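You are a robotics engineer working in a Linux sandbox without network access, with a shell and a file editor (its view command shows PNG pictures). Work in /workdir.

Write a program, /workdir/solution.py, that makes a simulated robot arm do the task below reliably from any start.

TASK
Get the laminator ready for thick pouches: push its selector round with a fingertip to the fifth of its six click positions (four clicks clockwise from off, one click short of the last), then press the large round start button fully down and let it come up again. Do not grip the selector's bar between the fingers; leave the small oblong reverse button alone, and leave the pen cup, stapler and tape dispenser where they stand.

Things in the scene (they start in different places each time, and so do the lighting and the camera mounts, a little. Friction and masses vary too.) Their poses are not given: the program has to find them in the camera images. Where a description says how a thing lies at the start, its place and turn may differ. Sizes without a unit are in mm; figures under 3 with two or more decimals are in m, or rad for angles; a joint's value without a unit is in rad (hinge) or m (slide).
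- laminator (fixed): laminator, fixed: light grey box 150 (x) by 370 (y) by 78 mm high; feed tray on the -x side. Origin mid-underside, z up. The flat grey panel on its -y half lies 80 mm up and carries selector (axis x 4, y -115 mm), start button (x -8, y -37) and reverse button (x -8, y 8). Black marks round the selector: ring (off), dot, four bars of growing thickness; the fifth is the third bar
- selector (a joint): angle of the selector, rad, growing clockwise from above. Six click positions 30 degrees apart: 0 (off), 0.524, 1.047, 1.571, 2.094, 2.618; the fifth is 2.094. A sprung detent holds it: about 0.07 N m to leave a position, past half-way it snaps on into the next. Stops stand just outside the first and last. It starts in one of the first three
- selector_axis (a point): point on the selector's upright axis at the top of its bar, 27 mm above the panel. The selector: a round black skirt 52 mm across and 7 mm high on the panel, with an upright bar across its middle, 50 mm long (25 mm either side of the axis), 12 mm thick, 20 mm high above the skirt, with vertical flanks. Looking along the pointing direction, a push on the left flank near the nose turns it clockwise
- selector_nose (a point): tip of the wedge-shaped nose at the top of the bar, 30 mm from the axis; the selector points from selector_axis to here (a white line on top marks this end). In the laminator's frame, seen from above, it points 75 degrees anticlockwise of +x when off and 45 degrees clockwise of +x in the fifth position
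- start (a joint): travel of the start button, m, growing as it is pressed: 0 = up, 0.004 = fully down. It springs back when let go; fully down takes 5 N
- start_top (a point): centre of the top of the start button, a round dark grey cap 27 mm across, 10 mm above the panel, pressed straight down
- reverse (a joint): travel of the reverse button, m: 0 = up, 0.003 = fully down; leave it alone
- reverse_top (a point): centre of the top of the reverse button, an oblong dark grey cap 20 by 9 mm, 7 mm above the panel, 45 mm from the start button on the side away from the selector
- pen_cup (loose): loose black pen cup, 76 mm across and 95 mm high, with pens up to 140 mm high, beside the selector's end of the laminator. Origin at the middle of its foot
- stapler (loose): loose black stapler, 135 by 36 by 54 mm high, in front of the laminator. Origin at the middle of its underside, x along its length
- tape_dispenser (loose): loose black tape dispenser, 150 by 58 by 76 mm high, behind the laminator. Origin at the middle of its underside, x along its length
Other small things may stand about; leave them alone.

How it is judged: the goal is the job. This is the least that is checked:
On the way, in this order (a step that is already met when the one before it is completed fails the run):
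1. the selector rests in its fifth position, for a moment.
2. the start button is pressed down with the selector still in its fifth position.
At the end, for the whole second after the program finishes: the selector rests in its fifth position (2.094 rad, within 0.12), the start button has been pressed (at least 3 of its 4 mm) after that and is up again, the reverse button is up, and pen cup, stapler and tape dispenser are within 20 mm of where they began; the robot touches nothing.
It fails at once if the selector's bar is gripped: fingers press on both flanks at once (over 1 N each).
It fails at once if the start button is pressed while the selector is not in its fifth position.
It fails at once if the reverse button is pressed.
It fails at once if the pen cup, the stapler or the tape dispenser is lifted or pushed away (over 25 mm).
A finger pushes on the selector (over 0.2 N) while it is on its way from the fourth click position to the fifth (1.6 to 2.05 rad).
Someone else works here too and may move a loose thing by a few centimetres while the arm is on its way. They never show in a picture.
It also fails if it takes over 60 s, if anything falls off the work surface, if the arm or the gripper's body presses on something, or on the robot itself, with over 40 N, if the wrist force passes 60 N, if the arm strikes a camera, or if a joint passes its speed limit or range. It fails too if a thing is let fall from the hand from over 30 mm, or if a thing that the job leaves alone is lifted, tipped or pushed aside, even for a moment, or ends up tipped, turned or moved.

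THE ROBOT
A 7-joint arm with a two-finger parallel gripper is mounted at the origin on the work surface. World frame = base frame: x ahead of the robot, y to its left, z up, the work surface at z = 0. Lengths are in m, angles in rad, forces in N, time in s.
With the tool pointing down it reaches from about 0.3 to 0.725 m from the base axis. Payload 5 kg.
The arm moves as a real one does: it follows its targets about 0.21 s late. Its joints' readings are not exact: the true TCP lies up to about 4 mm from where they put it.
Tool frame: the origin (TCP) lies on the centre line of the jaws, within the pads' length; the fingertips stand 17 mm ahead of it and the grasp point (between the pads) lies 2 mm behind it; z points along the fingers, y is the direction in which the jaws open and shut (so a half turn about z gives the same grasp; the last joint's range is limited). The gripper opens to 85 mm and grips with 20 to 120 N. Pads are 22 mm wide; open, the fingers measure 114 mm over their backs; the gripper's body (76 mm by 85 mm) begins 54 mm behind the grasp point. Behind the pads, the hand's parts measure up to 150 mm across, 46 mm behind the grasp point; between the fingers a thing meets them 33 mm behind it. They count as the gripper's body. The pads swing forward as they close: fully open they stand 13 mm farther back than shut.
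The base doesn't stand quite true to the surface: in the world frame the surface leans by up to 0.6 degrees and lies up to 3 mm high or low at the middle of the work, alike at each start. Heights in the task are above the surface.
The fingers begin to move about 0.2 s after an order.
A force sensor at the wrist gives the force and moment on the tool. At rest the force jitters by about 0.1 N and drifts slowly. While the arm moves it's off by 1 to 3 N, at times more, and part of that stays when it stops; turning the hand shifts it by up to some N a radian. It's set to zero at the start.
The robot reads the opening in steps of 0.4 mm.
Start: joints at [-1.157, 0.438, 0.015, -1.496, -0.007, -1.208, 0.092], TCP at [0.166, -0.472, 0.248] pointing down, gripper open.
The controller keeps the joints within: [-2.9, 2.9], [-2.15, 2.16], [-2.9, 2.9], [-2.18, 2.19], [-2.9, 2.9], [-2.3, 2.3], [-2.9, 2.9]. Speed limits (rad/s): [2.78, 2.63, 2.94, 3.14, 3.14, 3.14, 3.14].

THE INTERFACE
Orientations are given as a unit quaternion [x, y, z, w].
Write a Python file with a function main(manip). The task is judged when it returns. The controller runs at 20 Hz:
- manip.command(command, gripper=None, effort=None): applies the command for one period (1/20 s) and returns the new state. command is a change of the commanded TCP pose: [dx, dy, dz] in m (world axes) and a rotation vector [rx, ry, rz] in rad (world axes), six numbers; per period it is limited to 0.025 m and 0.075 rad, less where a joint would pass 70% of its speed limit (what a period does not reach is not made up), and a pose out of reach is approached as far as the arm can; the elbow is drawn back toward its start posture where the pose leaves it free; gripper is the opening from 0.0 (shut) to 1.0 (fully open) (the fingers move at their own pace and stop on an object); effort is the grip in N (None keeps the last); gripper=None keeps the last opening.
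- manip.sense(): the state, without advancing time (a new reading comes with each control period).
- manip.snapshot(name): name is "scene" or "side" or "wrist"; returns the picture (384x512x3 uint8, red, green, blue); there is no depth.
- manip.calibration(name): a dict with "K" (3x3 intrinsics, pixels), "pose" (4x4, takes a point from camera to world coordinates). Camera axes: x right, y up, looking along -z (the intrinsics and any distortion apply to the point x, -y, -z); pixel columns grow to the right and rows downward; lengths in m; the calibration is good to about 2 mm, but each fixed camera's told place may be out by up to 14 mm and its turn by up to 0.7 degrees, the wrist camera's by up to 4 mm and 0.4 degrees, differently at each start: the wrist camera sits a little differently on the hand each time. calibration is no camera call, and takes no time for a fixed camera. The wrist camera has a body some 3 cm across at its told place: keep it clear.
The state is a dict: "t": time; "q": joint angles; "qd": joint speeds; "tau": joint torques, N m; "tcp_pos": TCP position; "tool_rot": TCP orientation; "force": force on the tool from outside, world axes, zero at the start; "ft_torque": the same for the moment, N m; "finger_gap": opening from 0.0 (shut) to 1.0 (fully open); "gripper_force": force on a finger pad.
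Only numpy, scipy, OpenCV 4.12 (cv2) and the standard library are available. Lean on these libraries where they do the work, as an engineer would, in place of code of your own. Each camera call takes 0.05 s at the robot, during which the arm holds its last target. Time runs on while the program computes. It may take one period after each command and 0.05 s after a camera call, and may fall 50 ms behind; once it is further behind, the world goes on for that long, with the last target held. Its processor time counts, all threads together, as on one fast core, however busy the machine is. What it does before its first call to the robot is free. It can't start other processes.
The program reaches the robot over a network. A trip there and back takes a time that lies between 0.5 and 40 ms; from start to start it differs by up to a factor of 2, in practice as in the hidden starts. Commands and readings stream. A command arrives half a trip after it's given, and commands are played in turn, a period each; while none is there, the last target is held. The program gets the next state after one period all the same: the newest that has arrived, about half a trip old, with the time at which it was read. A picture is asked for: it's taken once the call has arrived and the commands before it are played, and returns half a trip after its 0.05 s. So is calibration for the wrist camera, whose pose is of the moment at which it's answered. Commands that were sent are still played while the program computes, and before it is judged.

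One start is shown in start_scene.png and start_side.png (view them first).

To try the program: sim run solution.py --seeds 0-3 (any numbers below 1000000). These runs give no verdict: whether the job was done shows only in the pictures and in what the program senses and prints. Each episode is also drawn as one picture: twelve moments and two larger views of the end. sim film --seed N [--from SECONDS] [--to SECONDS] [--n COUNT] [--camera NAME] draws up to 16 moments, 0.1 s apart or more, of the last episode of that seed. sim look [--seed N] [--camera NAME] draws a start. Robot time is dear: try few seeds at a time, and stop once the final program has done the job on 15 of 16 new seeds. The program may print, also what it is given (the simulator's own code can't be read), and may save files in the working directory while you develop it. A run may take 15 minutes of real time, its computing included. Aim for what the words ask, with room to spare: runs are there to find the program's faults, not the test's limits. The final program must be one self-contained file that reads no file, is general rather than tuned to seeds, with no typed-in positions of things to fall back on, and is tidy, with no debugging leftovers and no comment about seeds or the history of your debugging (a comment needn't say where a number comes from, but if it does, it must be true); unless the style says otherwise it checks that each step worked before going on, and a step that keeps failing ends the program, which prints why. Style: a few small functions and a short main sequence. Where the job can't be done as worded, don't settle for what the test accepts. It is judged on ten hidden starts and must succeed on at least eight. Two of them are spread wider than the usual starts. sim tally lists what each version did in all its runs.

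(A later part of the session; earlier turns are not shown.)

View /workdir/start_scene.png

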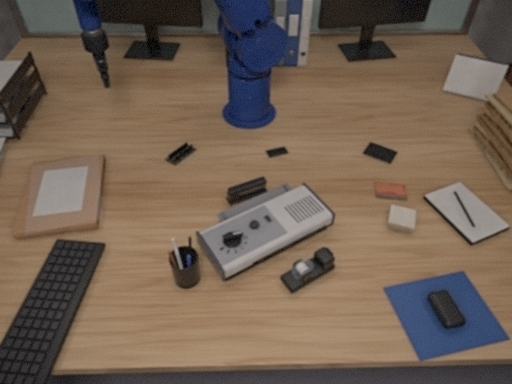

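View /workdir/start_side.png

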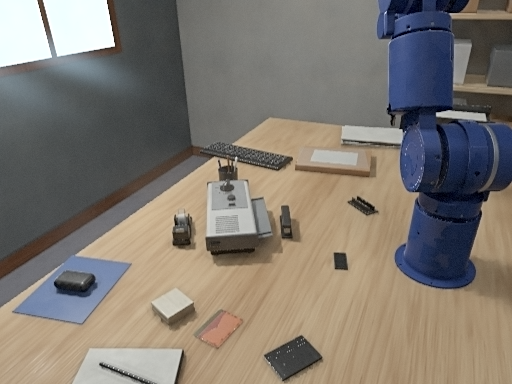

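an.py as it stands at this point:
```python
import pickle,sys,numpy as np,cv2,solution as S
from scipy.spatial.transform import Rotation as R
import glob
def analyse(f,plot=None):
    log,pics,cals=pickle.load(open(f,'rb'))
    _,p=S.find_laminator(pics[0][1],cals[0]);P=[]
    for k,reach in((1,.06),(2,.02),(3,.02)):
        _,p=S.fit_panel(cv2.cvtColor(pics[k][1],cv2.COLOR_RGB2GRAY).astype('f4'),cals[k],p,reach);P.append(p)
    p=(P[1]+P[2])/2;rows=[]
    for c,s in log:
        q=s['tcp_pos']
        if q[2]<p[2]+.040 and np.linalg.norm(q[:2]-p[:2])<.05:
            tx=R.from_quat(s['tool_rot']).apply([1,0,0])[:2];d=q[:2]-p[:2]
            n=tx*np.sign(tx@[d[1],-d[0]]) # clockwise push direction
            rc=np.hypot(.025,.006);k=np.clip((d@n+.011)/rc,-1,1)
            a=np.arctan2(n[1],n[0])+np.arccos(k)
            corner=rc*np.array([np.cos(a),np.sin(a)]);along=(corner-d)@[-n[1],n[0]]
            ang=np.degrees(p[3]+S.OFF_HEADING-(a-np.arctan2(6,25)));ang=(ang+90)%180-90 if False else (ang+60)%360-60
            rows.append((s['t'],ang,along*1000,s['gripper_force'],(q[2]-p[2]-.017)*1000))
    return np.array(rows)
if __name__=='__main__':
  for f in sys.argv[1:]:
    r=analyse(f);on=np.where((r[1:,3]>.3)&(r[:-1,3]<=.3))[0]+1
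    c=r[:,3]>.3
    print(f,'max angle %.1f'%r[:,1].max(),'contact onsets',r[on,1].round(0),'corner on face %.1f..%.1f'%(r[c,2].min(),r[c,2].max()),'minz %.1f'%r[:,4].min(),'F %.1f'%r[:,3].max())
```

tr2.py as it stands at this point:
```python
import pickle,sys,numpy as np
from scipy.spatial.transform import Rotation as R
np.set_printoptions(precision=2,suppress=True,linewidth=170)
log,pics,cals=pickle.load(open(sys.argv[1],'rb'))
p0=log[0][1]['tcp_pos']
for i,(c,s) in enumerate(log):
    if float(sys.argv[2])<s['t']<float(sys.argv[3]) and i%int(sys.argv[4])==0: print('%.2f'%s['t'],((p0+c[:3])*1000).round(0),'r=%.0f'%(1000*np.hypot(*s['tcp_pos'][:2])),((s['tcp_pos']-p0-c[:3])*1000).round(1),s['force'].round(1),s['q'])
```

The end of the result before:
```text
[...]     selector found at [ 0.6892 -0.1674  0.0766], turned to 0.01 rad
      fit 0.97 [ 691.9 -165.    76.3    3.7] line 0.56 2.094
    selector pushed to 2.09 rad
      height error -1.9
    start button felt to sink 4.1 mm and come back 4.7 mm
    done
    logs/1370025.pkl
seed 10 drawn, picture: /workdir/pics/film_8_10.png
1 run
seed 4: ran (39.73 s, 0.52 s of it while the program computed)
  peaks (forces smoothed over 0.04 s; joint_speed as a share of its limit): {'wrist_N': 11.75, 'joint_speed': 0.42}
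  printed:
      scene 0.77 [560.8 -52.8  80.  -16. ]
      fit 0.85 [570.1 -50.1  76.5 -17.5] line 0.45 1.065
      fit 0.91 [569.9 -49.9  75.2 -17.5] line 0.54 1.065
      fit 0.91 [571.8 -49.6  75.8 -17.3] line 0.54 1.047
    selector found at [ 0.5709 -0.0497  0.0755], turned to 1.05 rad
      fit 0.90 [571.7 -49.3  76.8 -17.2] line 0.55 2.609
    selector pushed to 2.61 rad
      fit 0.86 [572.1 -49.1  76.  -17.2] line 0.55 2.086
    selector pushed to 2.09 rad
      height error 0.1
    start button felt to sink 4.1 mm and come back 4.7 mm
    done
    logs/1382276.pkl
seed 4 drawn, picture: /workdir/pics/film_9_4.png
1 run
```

```bash
cd /workdir; python3 an.py logs/1370025.pkl; sim film --seed 11 --from 11 --to 17 --n 8 --camera wrist;  sim film --seed 11 --from 11 --to 17 --n 8 --camera scene; cat solution.py
```

```text
logs/1370025.pkl max angle 294.7 contact onsets [179. 209. 239. 270.] corner on face -3.0..3.2 minz 7.5 F 4.1
picture: /workdir/pics/part_0_11.png
picture: /workdir/pics/part_1_11.png
"""Push the laminator's selector round to its fifth click position, then press start.

The hand always points down with its fingers shut, so a hand pose is (x, y, z, yaw) of the TCP.
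A panel pose is (x, y, z, yaw) too: where the selector's axis meets the panel, and the
direction of the laminator's +x.
"""
import cv2
import numpy as np
from scipy.optimize import minimize
from scipy.spatial.transform import Rotation

# Laminator
PANEL_HEIGHT = 0.080
OFF_HEADING = np.radians(75)
CLICK = np.radians(30)
FIFTH = 4 * CLICK
BAR_TOP = 0.027
BAR_CORNER = (0.025, 0.006)      # outer end of the bar's left flank
START_XY = (-0.012, 0.078)       # start button, from the selector's axis
START_TOP = 0.010

# Hand
PERIOD = 0.05
TIP_AHEAD = 0.017                # fingertips beyond the TCP
PAD_HALF_WIDTH = 0.011
CAMERA_OUT, CAMERA_UP = 0.074, 0.126
LOOK_RADIUS, PUSH_RADIUS = 0.69, 0.725   # farthest the TCP goes from the base axis

# Heights of the fingertips above the panel
SURVEY_HEIGHT = 0.170
LOOK_HEIGHT = 0.100
CLEAR_HEIGHT = 0.070             # above the pens, too
PUSH_HEIGHT = 0.015

TOUCH_FORCE = 1.0
STOP_FORCE = 8.0                 # well above the 5 N of the start button's spring
TRIES = 3


class Failure(Exception):
    """A step did not work."""


def turn(angle, xy):
    c, s = np.cos(angle), np.sin(angle)
    return np.array([c * xy[0] - s * xy[1], s * xy[0] + c * xy[1]])


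def wrap(angle):
    return (angle + np.pi) % (2 * np.pi) - np.pi


# ---------------------------------------------------------------- vision

def top_view(image, camera, pose, half_size, pixel):
    """Resample the level plane through pose: its x along the columns, its y along the rows."""
    nx, ny = (round(h / pixel) for h in half_size)
    corner = np.r_[pose[:2] - turn(pose[3], (nx * pixel, ny * pixel)), pose[2]]
    plane = np.column_stack([np.r_[turn(pose[3], (pixel, 0)), 0], np.r_[turn(pose[3], (0, pixel)), 0],
                             corner - camera["pose"][:3, 3]])
    homography = camera["K"] @ np.diag([1, -1, -1]) @ camera["pose"][:3, :3].T @ plane
    return cv2.warpPerspective(image, homography, (2 * nx + 1, 2 * ny + 1), borderMode=cv2.BORDER_REPLICATE,
                               flags=cv2.INTER_LINEAR | cv2.WARP_INVERSE_MAP)


def search(image, camera, template, pixel, guess, reach, turns):
    """Slide and turn a template about a guessed pose; return the best correlation and its pose."""
    half_size = np.array(template.shape[::-1]) // 2 * pixel + reach
    found = []
    for yaw in guess[3] + turns:
        view = top_view(image, camera, np.r_[guess[:3], yaw], half_size, pixel)
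        scores = cv2.matchTemplate(view, template, cv2.TM_CCOEFF_NORMED)
        _, score, _, place = cv2.minMaxLoc(scores)
        shift = (np.array(place) - np.array(scores.shape[::-1]) // 2) * pixel
        found.append((score, np.r_[guess[:2] + turn(yaw, shift), guess[2], yaw]))
    return max(found, key=lambda item: item[0])


def local_contrast(image, size):
    """Detail relative to its surroundings, so that glare and shade count for little."""
    detail = image - cv2.GaussianBlur(image, (0, 0), size, borderType=cv2.BORDER_REPLICATE)
    return detail / np.sqrt(cv2.GaussianBlur(detail ** 2, (0, 0), 2 * size) + 0.05 ** 2)


def laminator_template():
    """The laminator's top, centred on its origin, at 3 mm a pixel."""
    x, y = np.meshgrid(np.arange(-72, 73, 3), np.arange(-198, 199, 3))
    top = np.full(x.shape, 0.3, np.float32)
    top[abs(y) < 181] = 1.0
    top[(abs(x) < 60) & (y > -181) & (y < 30)] = 0.75    # panel
    top[(abs(x - 10) < 35) & (abs(y - 120) < 50)] = 0.7  # vent
    top[np.hypot(x - 4, y + 115) < 26] = 0.1             # selector
    top[np.hypot(x + 8, y + 37) < 15] = 0.3              # start button
    top[(abs(x + 8) < 12) & (abs(y - 8) < 6)] = 0.3      # reverse button
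    return local_contrast(cv2.GaussianBlur(top, (0, 0), 1), 9)


def marks_template():
    """The six marks round the selector at 0.5 mm a pixel, and a mask of the band they lie in."""
    x, y = np.meshgrid(*[np.linspace(-46, 46, 921)] * 2)
    marks = np.zeros(x.shape, np.float32)
    for click in range(6):
        along, across = turn(click * CLICK - OFF_HEADING, (x, y))
        along -= 37.6
        if click == 0:
            marks += abs(np.hypot(along, across) - 4.05) < 0.75
        elif click == 1:
            marks += np.hypot(along, across) < 2.35
        else:
            marks += (abs(along) < 5.75) & (abs(across) < 0.72 * (click - 1))
    band = (abs(np.hypot(x, y) - 38.5) < 7.5) & (x > -3)
    return cv2.GaussianBlur(marks, (0, 0), 7)[::5, ::5].copy(), band[::5, ::5]


LAMINATOR = laminator_template()
MARKS, MARKS_BAND = marks_template()


def find_laminator(picture, camera):
    """How well the laminator matches in a fixed camera's picture (1 at best), and a rough panel pose."""
    red, _, blue = cv2.split(cv2.GaussianBlur(picture.astype(np.float32), (0, 0), 0.7))
    pale = local_contrast(np.log(np.maximum(blue - red / 2, 0) + 10), 8)  # the desk's wood comes out dark
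    mid_reach = np.array([0.5, 0.0, PANEL_HEIGHT, 0.0])
    score, pose = search(pale, camera, LAMINATOR, 0.003, mid_reach, 0.33, np.radians(np.arange(-180, 180, 4)))
    pose[:2] += turn(pose[3], (0.004, -0.115))
    return score, pose


def fit_panel(grey, camera, guess, reach):
    """How well the marks match in a wrist picture (1 at best), and the panel pose they give."""
    background = cv2.morphologyEx(grey, cv2.MORPH_CLOSE, np.ones((19, 19), np.uint8))
    ink = cv2.GaussianBlur(1 - grey / (background + 1), (0, 0), 0.8)
    _, rough = search(ink, camera, MARKS[::2, ::2].copy(), 0.001, guess, reach, np.radians(np.arange(-15, 16, 3)))
    steps = np.array([0.001, 0.001, 0.004, 0.02])

    def mismatch(change):
        view = top_view(ink, camera, rough + change * steps, (0.046, 0.046), 0.0005)
        return -np.nan_to_num(np.corrcoef(view[MARKS_BAND], MARKS[MARKS_BAND])[0, 1])

    fit = minimize(mismatch, np.zeros(4), method="Nelder-Mead",
                   options=dict(initial_simplex=np.eye(5, 4), xatol=0.02, fatol=1e-4, maxfev=400))
    return -fit.fun, rough + fit.x * steps


def read_selector(grey, camera, panel):
    """Contrast of the white line on the bar (1 at best), and the selector angle it gives."""
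    angles = np.radians(np.arange(-15, 166, 0.5))
    strips = [top_view(grey, camera, panel + [0, 0, BAR_TOP, OFF_HEADING - angle], (0.025, 0.004), 0.0005)
              for angle in angles]
    across = np.array([strip[:, 58:].mean(axis=1) for strip in strips])  # profiles across the nose half
    line, sides = across[:, 4:-4], np.maximum(across[:, :-8], across[:, 8:])
    contrast = (1 - sides / (line + 1)).max(axis=1)
    return contrast.max(), angles[contrast.argmax()]


# ---------------------------------------------------------------- motion

class Arm:
    """Keeps the commanded hand pose and moves it along paths."""

    def __init__(self, manip):
        self.manip = manip
        self.state = manip.sense()
        self.target = self.pose()

    def pose(self):
        tool_x = Rotation.from_quat(self.state["tool_rot"]).apply([1, 0, 0])
        return np.r_[self.state["tcp_pos"], np.arctan2(tool_x[1], tool_x[0])]

    def step(self, target):
        dx, dy, dz, dyaw = target - self.target
        self.state = self.manip.command([dx, dy, dz, 0, 0, dyaw], gripper=0.0, effort=40)
        self.target = np.array(target)

    def rest(self, seconds):
        """Hold still; return the mean force at the end."""
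        forces = []
        for _ in range(round(seconds / PERIOD)):
            self.step(self.target)
            forces.append(self.state["force"])
        return np.mean(forces[-4:], axis=0)

    def follow(self, path, force_limit):
        """Play one pose a period; return False as soon as the force has changed by force_limit."""
        free_force = np.array(self.state["force"])
        for target in path:
            self.step(target)
            if np.linalg.norm(self.state["force"] - free_force) > force_limit:
                return False
        return True

    def line(self, goal, speed):
        """Poses on a straight way to goal that starts and ends gently."""
        change = goal - self.target
        seconds = 1.5 * max(np.linalg.norm(change[:3]) / speed, abs(change[3]) / 1.35, 0.3)
        share = np.linspace(0, 1, int(seconds / PERIOD) + 2)[1:, None]
        return self.target + change * share ** 2 * (3 - 2 * share)

    def move(self, goal, speed=0.3):
        """Move through free space and check that the hand got there."""
        if not self.follow(self.line(goal, speed), 20):
            self.rise(self.target[2] + 0.05)
            raise Failure("the hand met something on its way")
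        self.rest(0.5)
        miss = self.pose() - goal
        if np.linalg.norm(miss[:3]) > 0.008 or abs(wrap(miss[3])) > 0.1:
            raise Failure(f"the arm did not reach {goal.round(3)}")

    def rise(self, z):
        """Lift straight up to z, whatever the fingers touch."""
        self.follow(self.line(np.r_[self.target[:2], z, self.target[3]], 0.15), np.inf)
        self.rest(0.2)


def tcp_z(panel, tip_height):
    return panel[2] + tip_height + TIP_AHEAD


def bearing(panel):
    """The hand yaw that leaves the last joint near the middle of its range."""
    return np.arctan2(panel[1], panel[0])


def push_pose(panel, angle, direction):
    """Hand pose that just touches the bar at this angle, to push it clockwise (+1) or back (-1).

    The pads' narrow side does the pushing. It is slanted against the flank, so that it bears
    on the flank's outer end, where the lever is longest.
    """
    heading = panel[3] + OFF_HEADING - angle
    face = heading - direction * np.radians(15)
    xy = (panel[:2] + turn(heading, (BAR_CORNER[0], direction * BAR_CORNER[1]))
          + turn(face, (-0.004, direction * PAD_HALF_WIDTH)))
    return np.r_[xy, tcp_z(panel, PUSH_HEIGHT), face + np.pi / 2]


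def push_path(panel, angle):
    """Hand poses from just behind the bar to just short of the fifth click, and away from the bar again."""
    direction = 1 if angle < FIFTH else -1
    begin, end = angle - direction * np.radians(22), FIFTH - direction * np.radians(5)
    sweep = np.linspace(begin, end, int(abs(end - begin) / (np.radians(30) * PERIOD)) + 2)
    angles = np.r_[sweep, [end] * 8, np.linspace(end, end - direction * np.radians(15), 8)]
    path = np.array([push_pose(panel, a, direction) for a in angles])
    if np.linalg.norm(path[:, :2], axis=1).max() > PUSH_RADIUS:         # the bar's tail is nearer
        path = np.array([push_pose(panel, a + np.pi, direction) for a in angles])
    mid_yaw = (path[:, 3].min() + path[:, 3].max()) / 2
    path[:, 3] -= np.pi * np.round((mid_yaw - bearing(panel)) / np.pi)  # either narrow side will do
    return path


# ---------------------------------------------------------------- steps of the job

def look(arm, panel, side, height=LOOK_HEIGHT, reach=0.02):
    """View the selector with the camera left (+1) or right (-1) of the hand; return panel pose and angle."""
    z, yaw = tcp_z(panel, height), bearing(panel) + side * np.pi / 2
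    ahead = CAMERA_OUT - 0.15 * (z + CAMERA_UP - panel[2])
    xy = panel[:2] - turn(yaw, (ahead, 0))
    arm.move(np.r_[xy * min(1, LOOK_RADIUS / np.linalg.norm(xy)), z, yaw])
    for _ in range(TRIES):
        arm.rest(0.2)
        grey = cv2.cvtColor(arm.manip.snapshot("wrist"), cv2.COLOR_RGB2GRAY).astype(np.float32)
        camera = arm.manip.calibration("wrist")
        match, seen = fit_panel(grey, camera, panel, reach)
        contrast, angle = read_selector(grey, camera, seen)
        if match > 0.6 and contrast > 0.1 and abs(seen[2] - PANEL_HEIGHT) < 0.02:
            return seen, angle
    raise Failure(f"the wrist camera cannot make out the selector (marks {match:.2f}, line {contrast:.2f})")


def locate(arm):
    """Panel pose and selector angle. Two looks half a turn apart cancel the camera's mounting error."""
    score, panel = find_laminator(arm.manip.snapshot("scene"), arm.manip.calibration("scene"))
    if score < 0.5:
        raise Failure(f"the scene camera shows no laminator (best match {score:.2f})")
    panel, _ = look(arm, panel, -1, SURVEY_HEIGHT, reach=0.06)
    first, _ = look(arm, panel, -1)
    second, angle = look(arm, panel, +1)
    return (first + second) / 2, angle


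def push_selector(arm, panel, angle):
    """Lower the fingertip beside the bar and sweep it round the axis to the fifth position."""
    path = push_path(panel, angle)
    arm.move(np.r_[path[0, :2], tcp_z(panel, CLEAR_HEIGHT), path[0, 3]])
    if not (arm.follow(arm.line(path[0], 0.05), 6) and arm.follow(path, 15)):
        print("the fingertip met more resistance than a detent gives; lifting off")
    arm.rise(tcp_z(panel, LOOK_HEIGHT))


def set_selector(arm, panel, angle):
    """Push until the camera sees the selector resting in its fifth position."""
    for _ in range(TRIES):
        push_selector(arm, panel, angle)
        _, angle = look(arm, panel, +1 if arm.target[3] > bearing(panel) else -1)
        print(f"selector pushed to {angle:.2f} rad")
        if abs(angle - FIFTH) < 0.1:
            return
    raise Failure("the selector does not rest in its fifth position")


def feel_stroke(arm, lowest):
    """Creep down to the button's stop and up again; return how far it sank and how far it came back."""
    free_force = arm.rest(0.2)[2]
    force, touching = 0.0, []
    while force < STOP_FORCE and arm.target[2] > lowest:
        arm.step(arm.target - [0, 0, (0.002 if force > TOUCH_FORCE else 0.006) * PERIOD, 0])
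        force = arm.state["force"][2] - free_force
        touching = touching + [arm.pose()[2]] if force > TOUCH_FORCE else []
    if force < STOP_FORCE:
        return 0.0, 0.0
    arm.rest(0.15)
    bottom = arm.pose()[2]
    while force > TOUCH_FORCE and arm.target[2] < bottom + 0.012:
        arm.step(arm.target + [0, 0, 0.006 * PERIOD, 0])
        force = arm.state["force"][2] - free_force
    return touching[0] - bottom, arm.pose()[2] - bottom


def press_start(arm, panel):
    """Press the start button until a full stroke and its return have been felt."""
    xy, yaw = panel[:2] + turn(panel[3], START_XY), arm.target[3]
    for _ in range(TRIES):
        arm.move(np.r_[xy, tcp_z(panel, CLEAR_HEIGHT), yaw])
        arm.move(np.r_[xy, tcp_z(panel, START_TOP + 0.008), yaw], speed=0.1)
        down, up = feel_stroke(arm, lowest=tcp_z(panel, START_TOP - 0.016))
        arm.rise(tcp_z(panel, LOOK_HEIGHT))
        print(f"start button felt to sink {down * 1000:.1f} mm and come back {up * 1000:.1f} mm")
        if min(down, up) > 0.0025:
            return
    raise Failure("the start button's stroke was not felt")


def main(manip):
    arm = Arm(manip)
    try:
        panel, angle = locate(arm)
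        print(f"selector found at {panel[:3].round(4)}, turned to {angle:.2f} rad")
        set_selector(arm, panel, angle)
        press_start(arm, panel)
        print("done")
    except Failure as why:
        print(f"stopped: {why}")
```

View /workdir/pics/part_0_11.png

```bash
cd /workdir; python3 tr2.py logs/1370025.pkl 11.5 21 3
```

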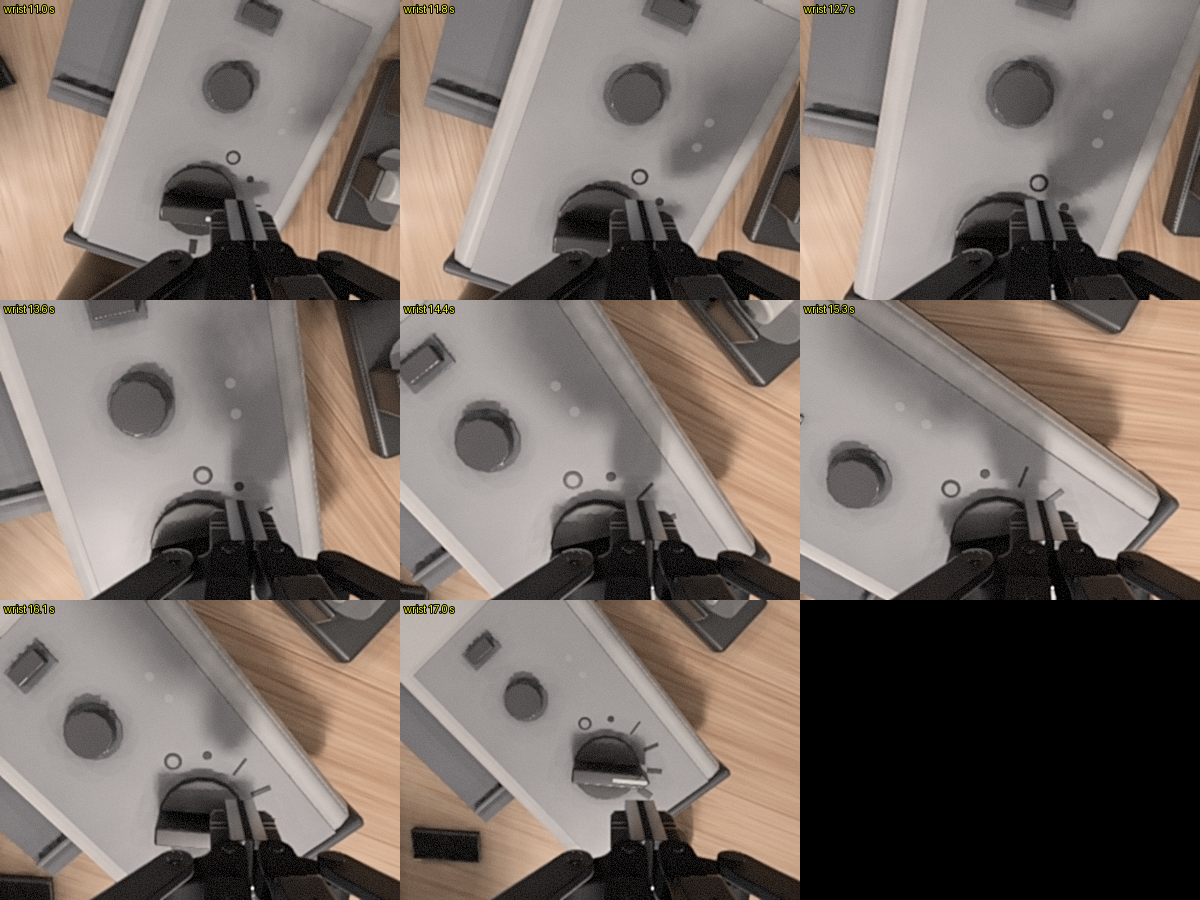

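```text
11.53 [ 711. -188.  164.] r=731 [-3.9  0.5  3.7] [ 0.5  1.  -0.6] [-0.28  1.09  0.34 -0.48 -0.3  -1.59 -0.17]
11.68 [ 711. -188.  164.] r=734 [-2.1 -1.5  1.8] [-0.3 -0.4 -0.3] [-0.28  1.11  0.34 -0.45 -0.3  -1.61 -0.09]
11.83 [ 711. -188.  164.] r=734 [-1.4 -2.5  1.1] [-0.1 -0.4  0.1] [-0.28  1.11  0.35 -0.44 -0.31 -1.61 -0.06]
11.98 [ 711. -188.  164.] r=735 [0.2 1.1 0.6] [ 0.4 -0.3 -0. ] [-0.28  1.11  0.36 -0.44 -0.32 -1.61 -0.05]
12.13 [ 711. -188.  163.] r=736 [1.1 2.1 0.5] [ 0.2 -0.4 -0.1] [-0.28  1.11  0.37 -0.44 -0.33 -1.61 -0.04]
12.28 [ 711. -188.  162.] r=736 [1.3 1.5 2.2] [ 0.3 -0.7  0.2] [-0.28  1.11  0.37 -0.44 -0.33 -1.61 -0.04]
12.43 [ 711. -188.  158.] r=733 [-1.6  0.6  2.9] [ 0.  -0.7  0.6] [-0.28  1.11  0.38 -0.45 -0.34 -1.61 -0.04]
12.58 [ 711. -188.  152.] r=733 [-2.   0.1  4.4] [-0.  -0.4 -0.1] [-0.29  1.11  0.38 -0.46 -0.34 -1.6  -0.03]
12.73 [ 711. -188.  146.] r=735 [-0.7 -0.   8.4] [ 0.3 -0.4  0.4] [-0.29  1.11  0.38 -0.48 -0.34 -1.59 -0.03]
12.88 [ 711. -188.  139.] r=735 [ 0.3  0.4 10.8] [ 0.6 -0.5  0.2] [-0.29  1.11  0.38 -0.5  -0.34 -1.57 -0.03]
13.03 [ 711. -188.  131.] r=736 [ 1.2  1.7 11.9] [ 0.1  0.  -0.1] [-0.29  1.11  0.38 -0.52 -0.33 -1.55 -0.03]
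13.18 [ 711. -188.  124.] r=736 [ 1.   0.2 13.4] [ 0.1 -0.  -0. ] [-0.29  1.11  0.37 -0.53 -0.33 -1.53 -0.02]
13.33 [ 711. -188.  118.] r=737 [ 1.2 -0.8 14.6] [ 0.2 -0.5 -0.2] [-0.3   1.11  0.36 -0.55 -0.32 -1.51 -0.02]
13.48 [ 711. -188.  113.] r=737 [ 1.3 -0.5 13. ] [ 0.4 -0.6  0.2] [-0.3   1.11  0.36 -0.56 -0.32 -1.49 -0.02]
13.63 [ 711. -188.  110.] r=736 [ 0.3 -0.3  7.7] [ 0.1 -0.6  0.2] [-0.3   1.12  0.36 -0.57 -0.32 -1.48 -0.02]
13.78 [ 711. -188.  109.] r=735 [-0.  -0.3  3.7] [ 0.  -0.6 -0.1] [-0.3   1.12  0.35 -0.58 -0.32 -1.47 -0.02]
13.93 [ 710. -189.  109.] r=735 [1.2 0.8 1.7] [ 0.2 -0.4  0. ] [-0.3   1.12  0.35 -0.59 -0.32 -1.47 -0.02]
14.08 [ 708. -191.  109.] r=735 [2.5 2.2 0.4] [-0.2 -0.7 -0. ] [-0.3   1.12  0.35 -0.59 -0.31 -1.46  0.01]
14.23 [ 706. -192.  109.] r=733 [ 2.2  1.7 -1.4] [ 0.5 -0.6 -0.5] [-0.3   1.12  0.34 -0.6  -0.3  -1.46  0.07]
14.38 [ 704. -193.  109.] r=731 [ 1.6  1.3 -3.7] [-0.5  0.1 -0. ] [-0.3   1.12  0.32 -0.6  -0.29 -1.45  0.14]
14.53 [ 702. -194.  109.] r=729 [ 0.8  0.9 -6.5] [-0.4 -0.2  0.2] [-0.3   1.12  0.31 -0.61 -0.28 -1.44  0.21]
14.68 [ 700. -195.  109.] r=728 [ 1.   0.3 -7.5] [ 3.   1.1 -0.5] [-0.3   1.12  0.29 -0.62 -0.26 -1.43  0.28]
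14.83 [ 698. -196.  109.] r=726 [ 0.9 -0.5 -7.3] [ 2.2  0.5 -0.9] [-0.3   1.11  0.28 -0.63 -0.25 -1.42  0.36]
14.98 [ 696. -196.  109.] r=724 [ 0.7 -1.7 -7.2] [ 1.8  0.  -0.2] [-0.3   1.11  0.27 -0.65 -0.24 -1.42  0.43]
15.13 [ 693. -197.  109.] r=722 [ 0.4 -2.9 -7.2] [ 1.6 -0.3 -0.3] [-0.3   1.1   0.25 -0.66 -0.23 -1.41  0.5 ]
15.28 [ 691. -197.  109.] r=720 [-0.  -4.2 -7.2] [ 0.1  0.1 -0.5] [-0.3   1.1   0.24 -0.67 -0.21 -1.4   0.58]
15.43 [ 689. -197.  109.] r=717 [-0.2 -4.8 -7.2] [ 0.3 -0.2  0.4] [-0.3   1.09  0.23 -0.68 -0.2  -1.39  0.65]
15.58 [ 686. -197.  109.] r=715 [-0.1 -4.8 -7.1] [ 0.6 -0.4  0.4] [-0.29  1.09  0.21 -0.7  -0.19 -1.38  0.73]
15.73 [ 684. -197.  109.] r=713 [-0.1 -5.1 -7.1] [-0.5 -0.3  0.3] [-0.29  1.08  0.2  -0.71 -0.18 -1.37  0.8 ]
15.88 [ 682. -196.  109.] r=711 [-0.1 -5.4 -7.1] [ 0.6 -0.4 -0.2] [-0.29  1.08  0.19 -0.72 -0.17 -1.36  0.87]
16.03 [ 680. -196.  109.] r=709 [ 0.1 -5.8 -7. ] [ 3.2 -1.3 -0.4] [-0.29  1.07  0.18 -0.74 -0.16 -1.35  0.95]
16.18 [ 677. -195.  109.] r=707 [ 0.1 -6.1 -6.9] [ 2.5 -1.8 -0.3] [-0.28  1.06  0.16 -0.75 -0.15 -1.34  1.02]
16.33 [ 675. -194.  109.] r=704 [-0.  -6.4 -6.9] [ 2.2 -1.2 -0.4] [-0.28  1.06  0.15 -0.76 -0.14 -1.34  1.1 ]
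16.48 [ 673. -193.  109.] r=702 [-0.3 -6.6 -6.9] [ 1.3 -0.9 -0.3] [-0.28  1.05  0.14 -0.78 -0.13 -1.33  1.17]
16.63 [ 671. -191.  109.] r=699 [-0.5 -6.7 -6.9] [ 0.2 -0.1  0.4] [-0.27  1.05  0.13 -0.79 -0.12 -1.32  1.25]
16.78 [ 670. -190.  109.] r=697 [-0.8 -6.9 -6.9] [0.3 0.6 0.1] [-0.27  1.04  0.12 -0.8  -0.11 -1.31  1.32]
16.93 [ 668. -188.  109.] r=695 [-1.  -7.1 -6.8] [ 0.1 -0.  -0.3] [-0.26  1.04  0.11 -0.81 -0.1  -1.31  1.4 ]
17.08 [ 666. -187.  109.] r=693 [-1.1 -7.3 -6.8] [0.5 0.3 0.1] [-0.26  1.03  0.1  -0.82 -0.09 -1.3   1.48]
17.23 [ 665. -185.  109.] r=691 [-1.3 -7.5 -6.8] [0.1 0.2 0.4] [-0.25  1.03  0.09 -0.83 -0.08 -1.29  1.55]
17.38 [ 664. -183.  109.] r=689 [-1.4 -8.1 -6.6] [ 1.6 -2.6 -0.4] [-0.25  1.03  0.08 -0.84 -0.08 -1.29  1.63]
17.53 [ 663. -181.  109.] r=687 [-1.7 -8.5 -6.6] [ 1.1 -2.3 -0.9] [-0.24  1.02  0.08 -0.85 -0.07 -1.28  1.71]
17.68 [ 662. -179.  109.] r=686 [-2.1 -8.6 -6.6] [-1.  -2.3 -0.7] [-0.24  1.02  0.07 -0.86 -0.06 -1.28  1.78]
17.83 [ 661. -176.  109.] r=684 [-2.6 -8.7 -6.6] [-1.2 -1.4  0.5] [-0.23  1.02  0.06 -0.87 -0.05 -1.27  1.86]
17.98 [ 660. -174.  109.] r=682 [-3.1 -8.7 -6.7] [-1.8 -1.5  0.8] [-0.23  1.01  0.05 -0.87 -0.05 -1.27  1.94]
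18.13 [ 660. -172.  109.] r=681 [-2.9 -8.5 -6.7] [ 0.7 -0.2  0.2] [-0.22  1.01  0.05 -0.88 -0.04 -1.26  2.02]
18.28 [ 659. -170.  109.] r=680 [-3.  -8.3 -6.6] [ 0.2 -0.2  0.3] [-0.22  1.01  0.04 -0.88 -0.04 -1.26  2.1 ]
18.43 [ 659. -167.  109.] r=679 [-3.3 -8.6 -6.6] [-0.5 -1.9  0.3] [-0.21  1.01  0.04 -0.88 -0.03 -1.26  2.17]
18.58 [ 659. -167.  109.] r=678 [-3.8 -7.2 -6.5] [-0.9 -2.4 -0.9] [-0.21  1.01  0.03 -0.89 -0.03 -1.26  2.25]
18.73 [ 659. -167.  109.] r=678 [-4.2 -6.3 -5.6] [-1.7 -1.7 -3.1] [-0.21  1.01  0.03 -0.89 -0.03 -1.26  2.28]
18.88 [ 659. -167.  109.] r=678 [-3.7 -5.5 -1.9] [-6.6 -2.1 -5.9] [-0.21  1.    0.04 -0.9  -0.04 -1.26  2.3 ]
19.03 [ 660. -171.  109.] r=678 [-2.6  2.7 -1.2] [-5.6  2.  -4.7] [-0.21  0.99  0.05 -0.9  -0.04 -1.26  2.3 ]
19.18 [ 660. -174.  109.] r=680 [-1.   7.1 -1. ] [-0.1  0.5 -0.8] [-0.21  0.99  0.07 -0.9  -0.06 -1.25  2.24]
19.33 [ 660. -175.  112.] r=682 [ 0.1  5.1 -3.4] [ 0.1  0.2 -0.4] [-0.23  0.98  0.1  -0.91 -0.09 -1.25  2.16]
19.48 [ 660. -175.  125.] r=684 [  1.8   2.9 -15.3] [0.2 0.1 0.3] [-0.24  0.98  0.12 -0.91 -0.1  -1.25  2.1 ]
19.63 [ 660. -175.  144.] r=681 [ -1.8   1.9 -28.1] [-0.6  0.2 -0.5] [-0.25  0.97  0.13 -0.91 -0.11 -1.27  2.08]
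19.78 [ 660. -175.  165.] r=682 [ -0.7   0.7 -31. ] [-0.1  0.3 -0.3] [-0.25  0.95  0.14 -0.89 -0.12 -1.31  2.07]
19.93 [ 660. -175.  183.] r=684 [  0.6  -0.1 -27.3] [ 0.3 -0.5 -0. ] [-0.26  0.93  0.16 -0.86 -0.13 -1.35  2.07]
20.08 [ 660. -175.  193.] r=684 [  0.7  -0.3 -18.5] [-0.2 -0.3 -0.8] [-0.26  0.92  0.17 -0.83 -0.14 -1.4   2.07]
20.23 [ 660. -175.  194.] r=684 [ 0.9 -0.3 -6.2] [-0.3  0.1  0.5] [-0.26  0.91  0.18 -0.81 -0.14 -1.43  2.07]
20.38 [ 661. -173.  194.] r=684 [-0.3 -1.9 -1.5] [ 0.2  0.1 -0.4] [-0.27  0.91  0.19 -0.8  -0.15 -1.44  2.07]
20.53 [ 668. -155.  194.] r=683 [ -7.4 -19.8  -0.6] [ 0.3 -0.2 -0.2] [-0.27  0.91  0.19 -0.8  -0.15 -1.45  2.07]
20.68 [ 676. -133.  194.] r=684 [-12.8 -35.9   0. ] [ 0.2 -1.2 -0.1] [-0.27  0.91  0.21 -0.8  -0.17 -1.45  2.  ]
20.83 [ 678. -127.  194.] r=687 [ -7.6 -23.3   0.8] [ 0.4 -0.  -0.8] [-0.25  0.91  0.25 -0.8  -0.2  -1.46  1.89]
20.98 [ 678. -127.  194.] r=690 [-1.8 -7.9  1.9] [0.5 0.1 0.5] [-0.24  0.91  0.28 -0.79 -0.21 -1.46  1.82]
```

```bash
cd /workdir; python3 - <<'E'
s=open('solution.py').read()
def rep(a,b):
    global s
    assert s.count(a)==1,a
    s=s.replace(a,b)
rep('''PERIOD = 0.05
''','''PERIOD = 0.05
LAG = 5                          # periods from a command to the reading that shows it
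''')
rep('''    def follow(self, path, force_limit):
        """Play one pose a period; return False as soon as the force has changed by force_limit."""
        free_force = np.array(self.state["force"])
        for target in path:
            self.step(target)
''','''    def follow(self, path, force_limit, gain=0.0):
        """Play one pose a period; return False as soon as the force has changed by force_limit.

        With a gain (1/s), the position error that joint friction leaves is trimmed away meanwhile.
        """
        free_force, trim = np.array(self.state["force"]), np.zeros(4)
        for i, target in enumerate(path):
            self.step(target + trim)
            if i >= LAG:
                error = path[i - LAG, :3] - self.state["tcp_pos"]
                trim[:3] = np.clip(trim[:3] + gain * PERIOD * error, -0.01, 0.01)
''')
rep("arm.follow(path, 15))","arm.follow(path, 15, gain=2.5))")
rep("np.r_[sweep, [end] * 8, np.linspace(end, end - direction * np.radians(15), 8)]","np.r_[sweep, np.linspace(end, end - direction * np.radians(20), 14)]")
rep("FIFTH - direction * np.radians(5)","FIFTH - direction * np.radians(2)")
open('solution.py','w').write(s)
E
cat solution.py wrap.txt > dev.py; sim run dev.py --seeds 10,21,1 | grep -v fit; python3 an.py logs/1370025.pkl logs/1365692.pkl logs/1373144.pkl; python3 -c "
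import an,numpy as np
np.set_printoptions(precision=1,suppress=True)
print(an.analyse('logs/1370025.pkl')[::3])"
```

```text
seed 10: ran (32.08 s, 0.41 s of it while the program computed)
  peaks (forces smoothed over 0.04 s; joint_speed as a share of its limit): {'wrist_N': 11.79, 'joint_speed': 0.42}
  printed:
      scene 0.78 [ 698.5 -158.5   80.     4. ]
    selector found at [ 0.6892 -0.1674  0.0766], turned to 0.01 rad
    selector pushed to 2.09 rad
      height error -1.9
    start button felt to sink 4.1 mm and come back 4.8 mm
    done
    logs/1370025.pkl
seed 21: ran (31.8 s, 0.43 s of it while the program computed)
  peaks (forces smoothed over 0.04 s; joint_speed as a share of its limit): {'wrist_N': 13.21, 'joint_speed': 0.42}
  printed:
      scene 0.78 [563.8 -23.5  80.  -40. ]
    selector found at [ 0.5619 -0.0196  0.0797], turned to 0.25 rad
    selector pushed to 2.11 rad
      height error -4.2
    start button felt to sink 4.0 mm and come back 5.2 mm
    done
    logs/1365692.pkl
seed 1: ran (32.2 s, 0.39 s of it while the program computed)
  peaks (forces smoothed over 0.04 s; joint_speed as a share of its limit): {'wrist_N': 15.24, 'joint_speed': 0.42}
  printed:
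      scene 0.69 [569.5  72.7  80.   40. ]
    selector found at [0.5522 0.0781 0.0803], turned to 0.01 rad
    selector pushed to 2.09 rad
      height error -3.9
    start button felt to sink 4.1 mm and come back 4.8 mm
    done
    logs/1373144.pkl
seed 1 drawn, picture: /workdir/pics/film_12_1.png
seed 10 drawn, picture: /workdir/pics/film_12_10.png
seed 21 drawn, picture: /workdir/pics/film_12_21.png
3 run
logs/1370025.pkl max angle 299.6 contact onsets [178. 209. 240. 270. -56.] corner on face 0.5..5.2 minz 8.8 F 1.5
logs/1365692.pkl max angle 122.6 contact onsets [ 16.  32.  60.  89. 118.] corner on face 3.4..6.6 minz 11.4 F 1.7
logs/1373144.pkl max angle 129.2 contact onsets [  2.  33.  63.  91. 123.] corner on face 3.1..5.1 minz 12.8 F 1.9
[[ 13.7 158.1   3.6   0.   21.7]
 [ 13.8 158.4   3.7   0.   17.8]
 [ 14.  158.2   3.8   0.   16.3]
 [ 14.1 161.2   4.1   0.   14.9]
 [ 14.3 166.9   3.6   0.   12.9]
 [ 14.4 172.7   3.4   0.   10.8]
 [ 14.6 178.    2.9   0.5   9. ]
 [ 14.7 180.4   2.2   1.2   9.6]
 [ 14.9 182.3   1.1   1.1  11.8]
 [ 15.  184.6   0.5   1.2  13.8]
 [ 15.2 188.7   1.3   1.3  15.1]
 [ 15.3 194.3   2.6   0.3  15.9]
 [ 15.5 200.9   4.4   0.   16. ]
 [ 15.6 206.5   5.2   0.   15.9]
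 [ 15.8 210.2   5.2   1.2  15.8]
 [ 15.9 214.4   5.1   1.   15.6]
 [ 16.1 219.    4.7   0.6  15.3]
 [ 16.2 223.8   4.3   0.2  15. ]
 [ 16.4 228.5   4.1   0.   14.8]
 [ 16.5 232.7   4.    0.   14.8]
 [ 16.7 237.    4.1   0.   14.9]
 [ 16.8 240.5   4.2   1.2  15. ]
 [ 17.  244.3   4.2   1.   15.1]
 [ 17.1 249.4   4.2   0.7  15.1]
 [ 17.3 254.9   4.2   0.2  15.1]
 [ 17.4 260.2   4.3   0.   15.1]
 [ 17.6 264.7   4.4   0.   15.1]
 [ 17.7 268.9   4.3   0.   15.1]
 [ 17.9 271.8   4.3   1.1  15.2]
 [ 18.  275.6   4.3   0.9  15.2]
 [ 18.2 280.9   4.4   0.5  15.1]
 [ 18.3 286.6   4.3   0.1  15.1]
 [ 18.5 291.9   4.2   0.   15. ]
 [ 18.6 295.7   4.1   0.   15. ]
 [ 18.8 295.4   3.8   0.   16.8]
 [ 18.9 -56.4   4.1   1.5  20.5]
 [ 19.1 -58.5   3.9   1.   20.1]
 [ 19.2 294.6   4.7   0.   18.2]
 [ 19.4 287.8   4.7   0.   17. ]
 [ 19.5 285.4   5.5   0.   21.6]]
```

```bash
cd /workdir; python3 - <<'E'
s=open('solution.py').read()
a=s.index("def push_path");b=s.index("# ---------------------------------------------------------------- steps")
s=s[:a]+'''def push_path(panel, angle):
    """Hand poses from just behind the bar to just short of the fifth click, then back and up.

    The hand turns on as it leaves the bar: joints that stop or reverse throw the fingertip about.
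    """
    direction = 1 if angle < FIFTH else -1
    begin, end = angle - direction * np.radians(22), FIFTH - direction * np.radians(4)
    angles = np.arange(begin, end, direction * SWEEP_SPEED * PERIOD)
    for bar_end in (0, np.pi):  # the nose, or the tail where the nose is out of reach
        sweep = np.array([push_pose(panel, a + bar_end, direction) for a in angles])
        if np.linalg.norm(sweep[:, :2], axis=1).max() < PUSH_RADIUS:
            break
    away = np.r_[sweep[-15, :2], tcp_z(panel, BAR_TOP + 0.015), sweep[-1, 3] - direction * SWEEP_SPEED * 0.5]
    path = np.vstack([sweep, np.linspace(sweep[-1], away, 11)[1:]])
    mid_yaw = (path[0, 3] + path[-1, 3]) / 2
    path[:, 3] -= np.pi * np.round((mid_yaw - bearing(panel)) / np.pi)  # either narrow side will do
    return path


'''+s[b:]
s=s.replace("sweep[-15, :2]","sweep[-12, :2]")
s=s.replace("PUSH_HEIGHT = 0.015","PUSH_HEIGHT = 0.016").replace("TOUCH_FORCE = 1.0","SWEEP_SPEED = np.radians(30)     # per second\nTOUCH_FORCE = 1.0")
open('solution.py','w').write(s)
E
cat solution.py wrap.txt > dev.py; sim run dev.py --seeds 10,1,11 | grep -v fit; python3 -c "
import an,numpy as np
np.set_printoptions(precision=1,suppress=True)
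for f in (1370025,1373144,1360244):
  r=an.analyse(f'logs/{f}.pkl');print(r[:,4].min());print(r[-16:].T)"
```

```text
seed 10: ran (32.06 s, 0.48 s of it while the program computed)
  peaks (forces smoothed over 0.04 s; joint_speed as a share of its limit): {'wrist_N': 11.94, 'joint_speed': 0.42}
  printed:
      scene 0.78 [ 698.5 -158.5   80.     4. ]
    selector found at [ 0.6892 -0.1674  0.0766], turned to 0.01 rad
    selector pushed to 2.09 rad
      height error -1.9
    start button felt to sink 4.1 mm and come back 4.5 mm
    done
    logs/1370025.pkl
seed 1: ran (31.87 s, 0.41 s of it while the program computed)
  peaks (forces smoothed over 0.04 s; joint_speed as a share of its limit): {'wrist_N': 14.41, 'joint_speed': 0.42}
  printed:
      scene 0.69 [569.5  72.7  80.   40. ]
    selector found at [0.5522 0.0781 0.0803], turned to 0.01 rad
    selector pushed to 2.09 rad
      height error -3.9
    start button felt to sink 4.0 mm and come back 4.7 mm
    done
    logs/1373144.pkl
seed 11: ran (28.04 s, 0.54 s of it while the program computed)
  peaks (forces smoothed over 0.04 s; joint_speed as a share of its limit): {'wrist_N': 48.75, 'joint_speed': 0.44}
  printed:
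      scene 0.76 [417.7 -35.5  80.  -28. ]
    selector found at [ 0.4211 -0.021   0.0779], turned to 1.05 rad
    selector pushed to 2.09 rad
      height error -1.9
    start button felt to sink 4.3 mm and come back 4.4 mm
    done
    logs/1360244.pkl
seed 1 drawn, picture: /workdir/pics/film_15_1.png
seed 10 drawn, picture: /workdir/pics/film_15_10.png
seed 11 drawn, picture: /workdir/pics/film_15_11.png
3 run
9.847319632572473
[[ 18.   18.   18.1  18.1  18.2  18.2  18.3  18.3  18.4  18.4  18.5  18.5
   18.6  18.6  18.7  18.7]
 [275.6 277.2 279.  280.9 282.8 284.7 286.6 288.5 290.3 291.8 293.1 294.
  294.4 294.8 294.2 294.8]
 [  4.3   4.3   4.3   4.4   4.4   4.3   4.3   4.2   4.2   4.2   4.3   4.6
    5.1   5.6   5.5   6.1]
 [  0.9   0.8   0.7   0.6   0.4   0.2   0.1   0.    0.    0.    0.    0.
    0.    0.    0.    0. ]
 [ 16.2  16.1  16.1  16.1  16.1  16.1  16.1  16.   16.   16.   16.3  16.7
   17.3  18.   19.6  21.8]]
13.861320090520366
[[ 18.1  18.1  18.2  18.2  18.3  18.4  18.4  18.4  18.5  18.6  18.6  18.6
   18.7  18.8  18.8  18.9]
 [ 96.5  98.4 100.5 102.8 105.  107.4 110.1 112.6 114.5 116.  117.7 120.
  122.6 124.2 125.5 126.3]
 [  3.2   3.2   3.2   3.2   3.2   3.4   4.    4.3   4.7   5.3   6.3   7.5
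    8.8   9.7  10.8  12. ]
 [  1.5   1.5   1.4   1.3   1.1   0.4   0.    0.    0.    0.    0.    0.
    0.9   1.8   0.2   0. ]
 [ 16.   16.   16.   16.1  16.1  16.1  16.   16.   16.2  16.6  17.1  17.5
   18.   18.9  20.5  22.9]]
15.180888530949566
[[ 14.4  14.5  14.5  14.6  14.6  14.7  14.7  14.8  14.8  14.9  14.9  15.
   15.   15.1  15.1  15.2]
 [ 96.7  98.2  99.7 101.3 103.  104.6 106.2 107.8 109.2 110.7 112.5 113.8
  114.6 115.1 115.4 115.8]
 [  4.4   4.3   4.2   4.1   4.1   4.    3.9   3.9   3.9   3.9   4.1   4.5
    5.    5.7   6.6   7.6]
 [  0.7   0.6   0.5   0.3   0.2   0.1   0.    0.    0.    0.    0.    0.
    0.    0.    0.    0. ]
 [ 15.9  15.9  15.9  15.9  15.9  15.9  15.9  15.9  15.9  15.9  16.2  16.9
   18.   19.2  20.5  21.9]]
```

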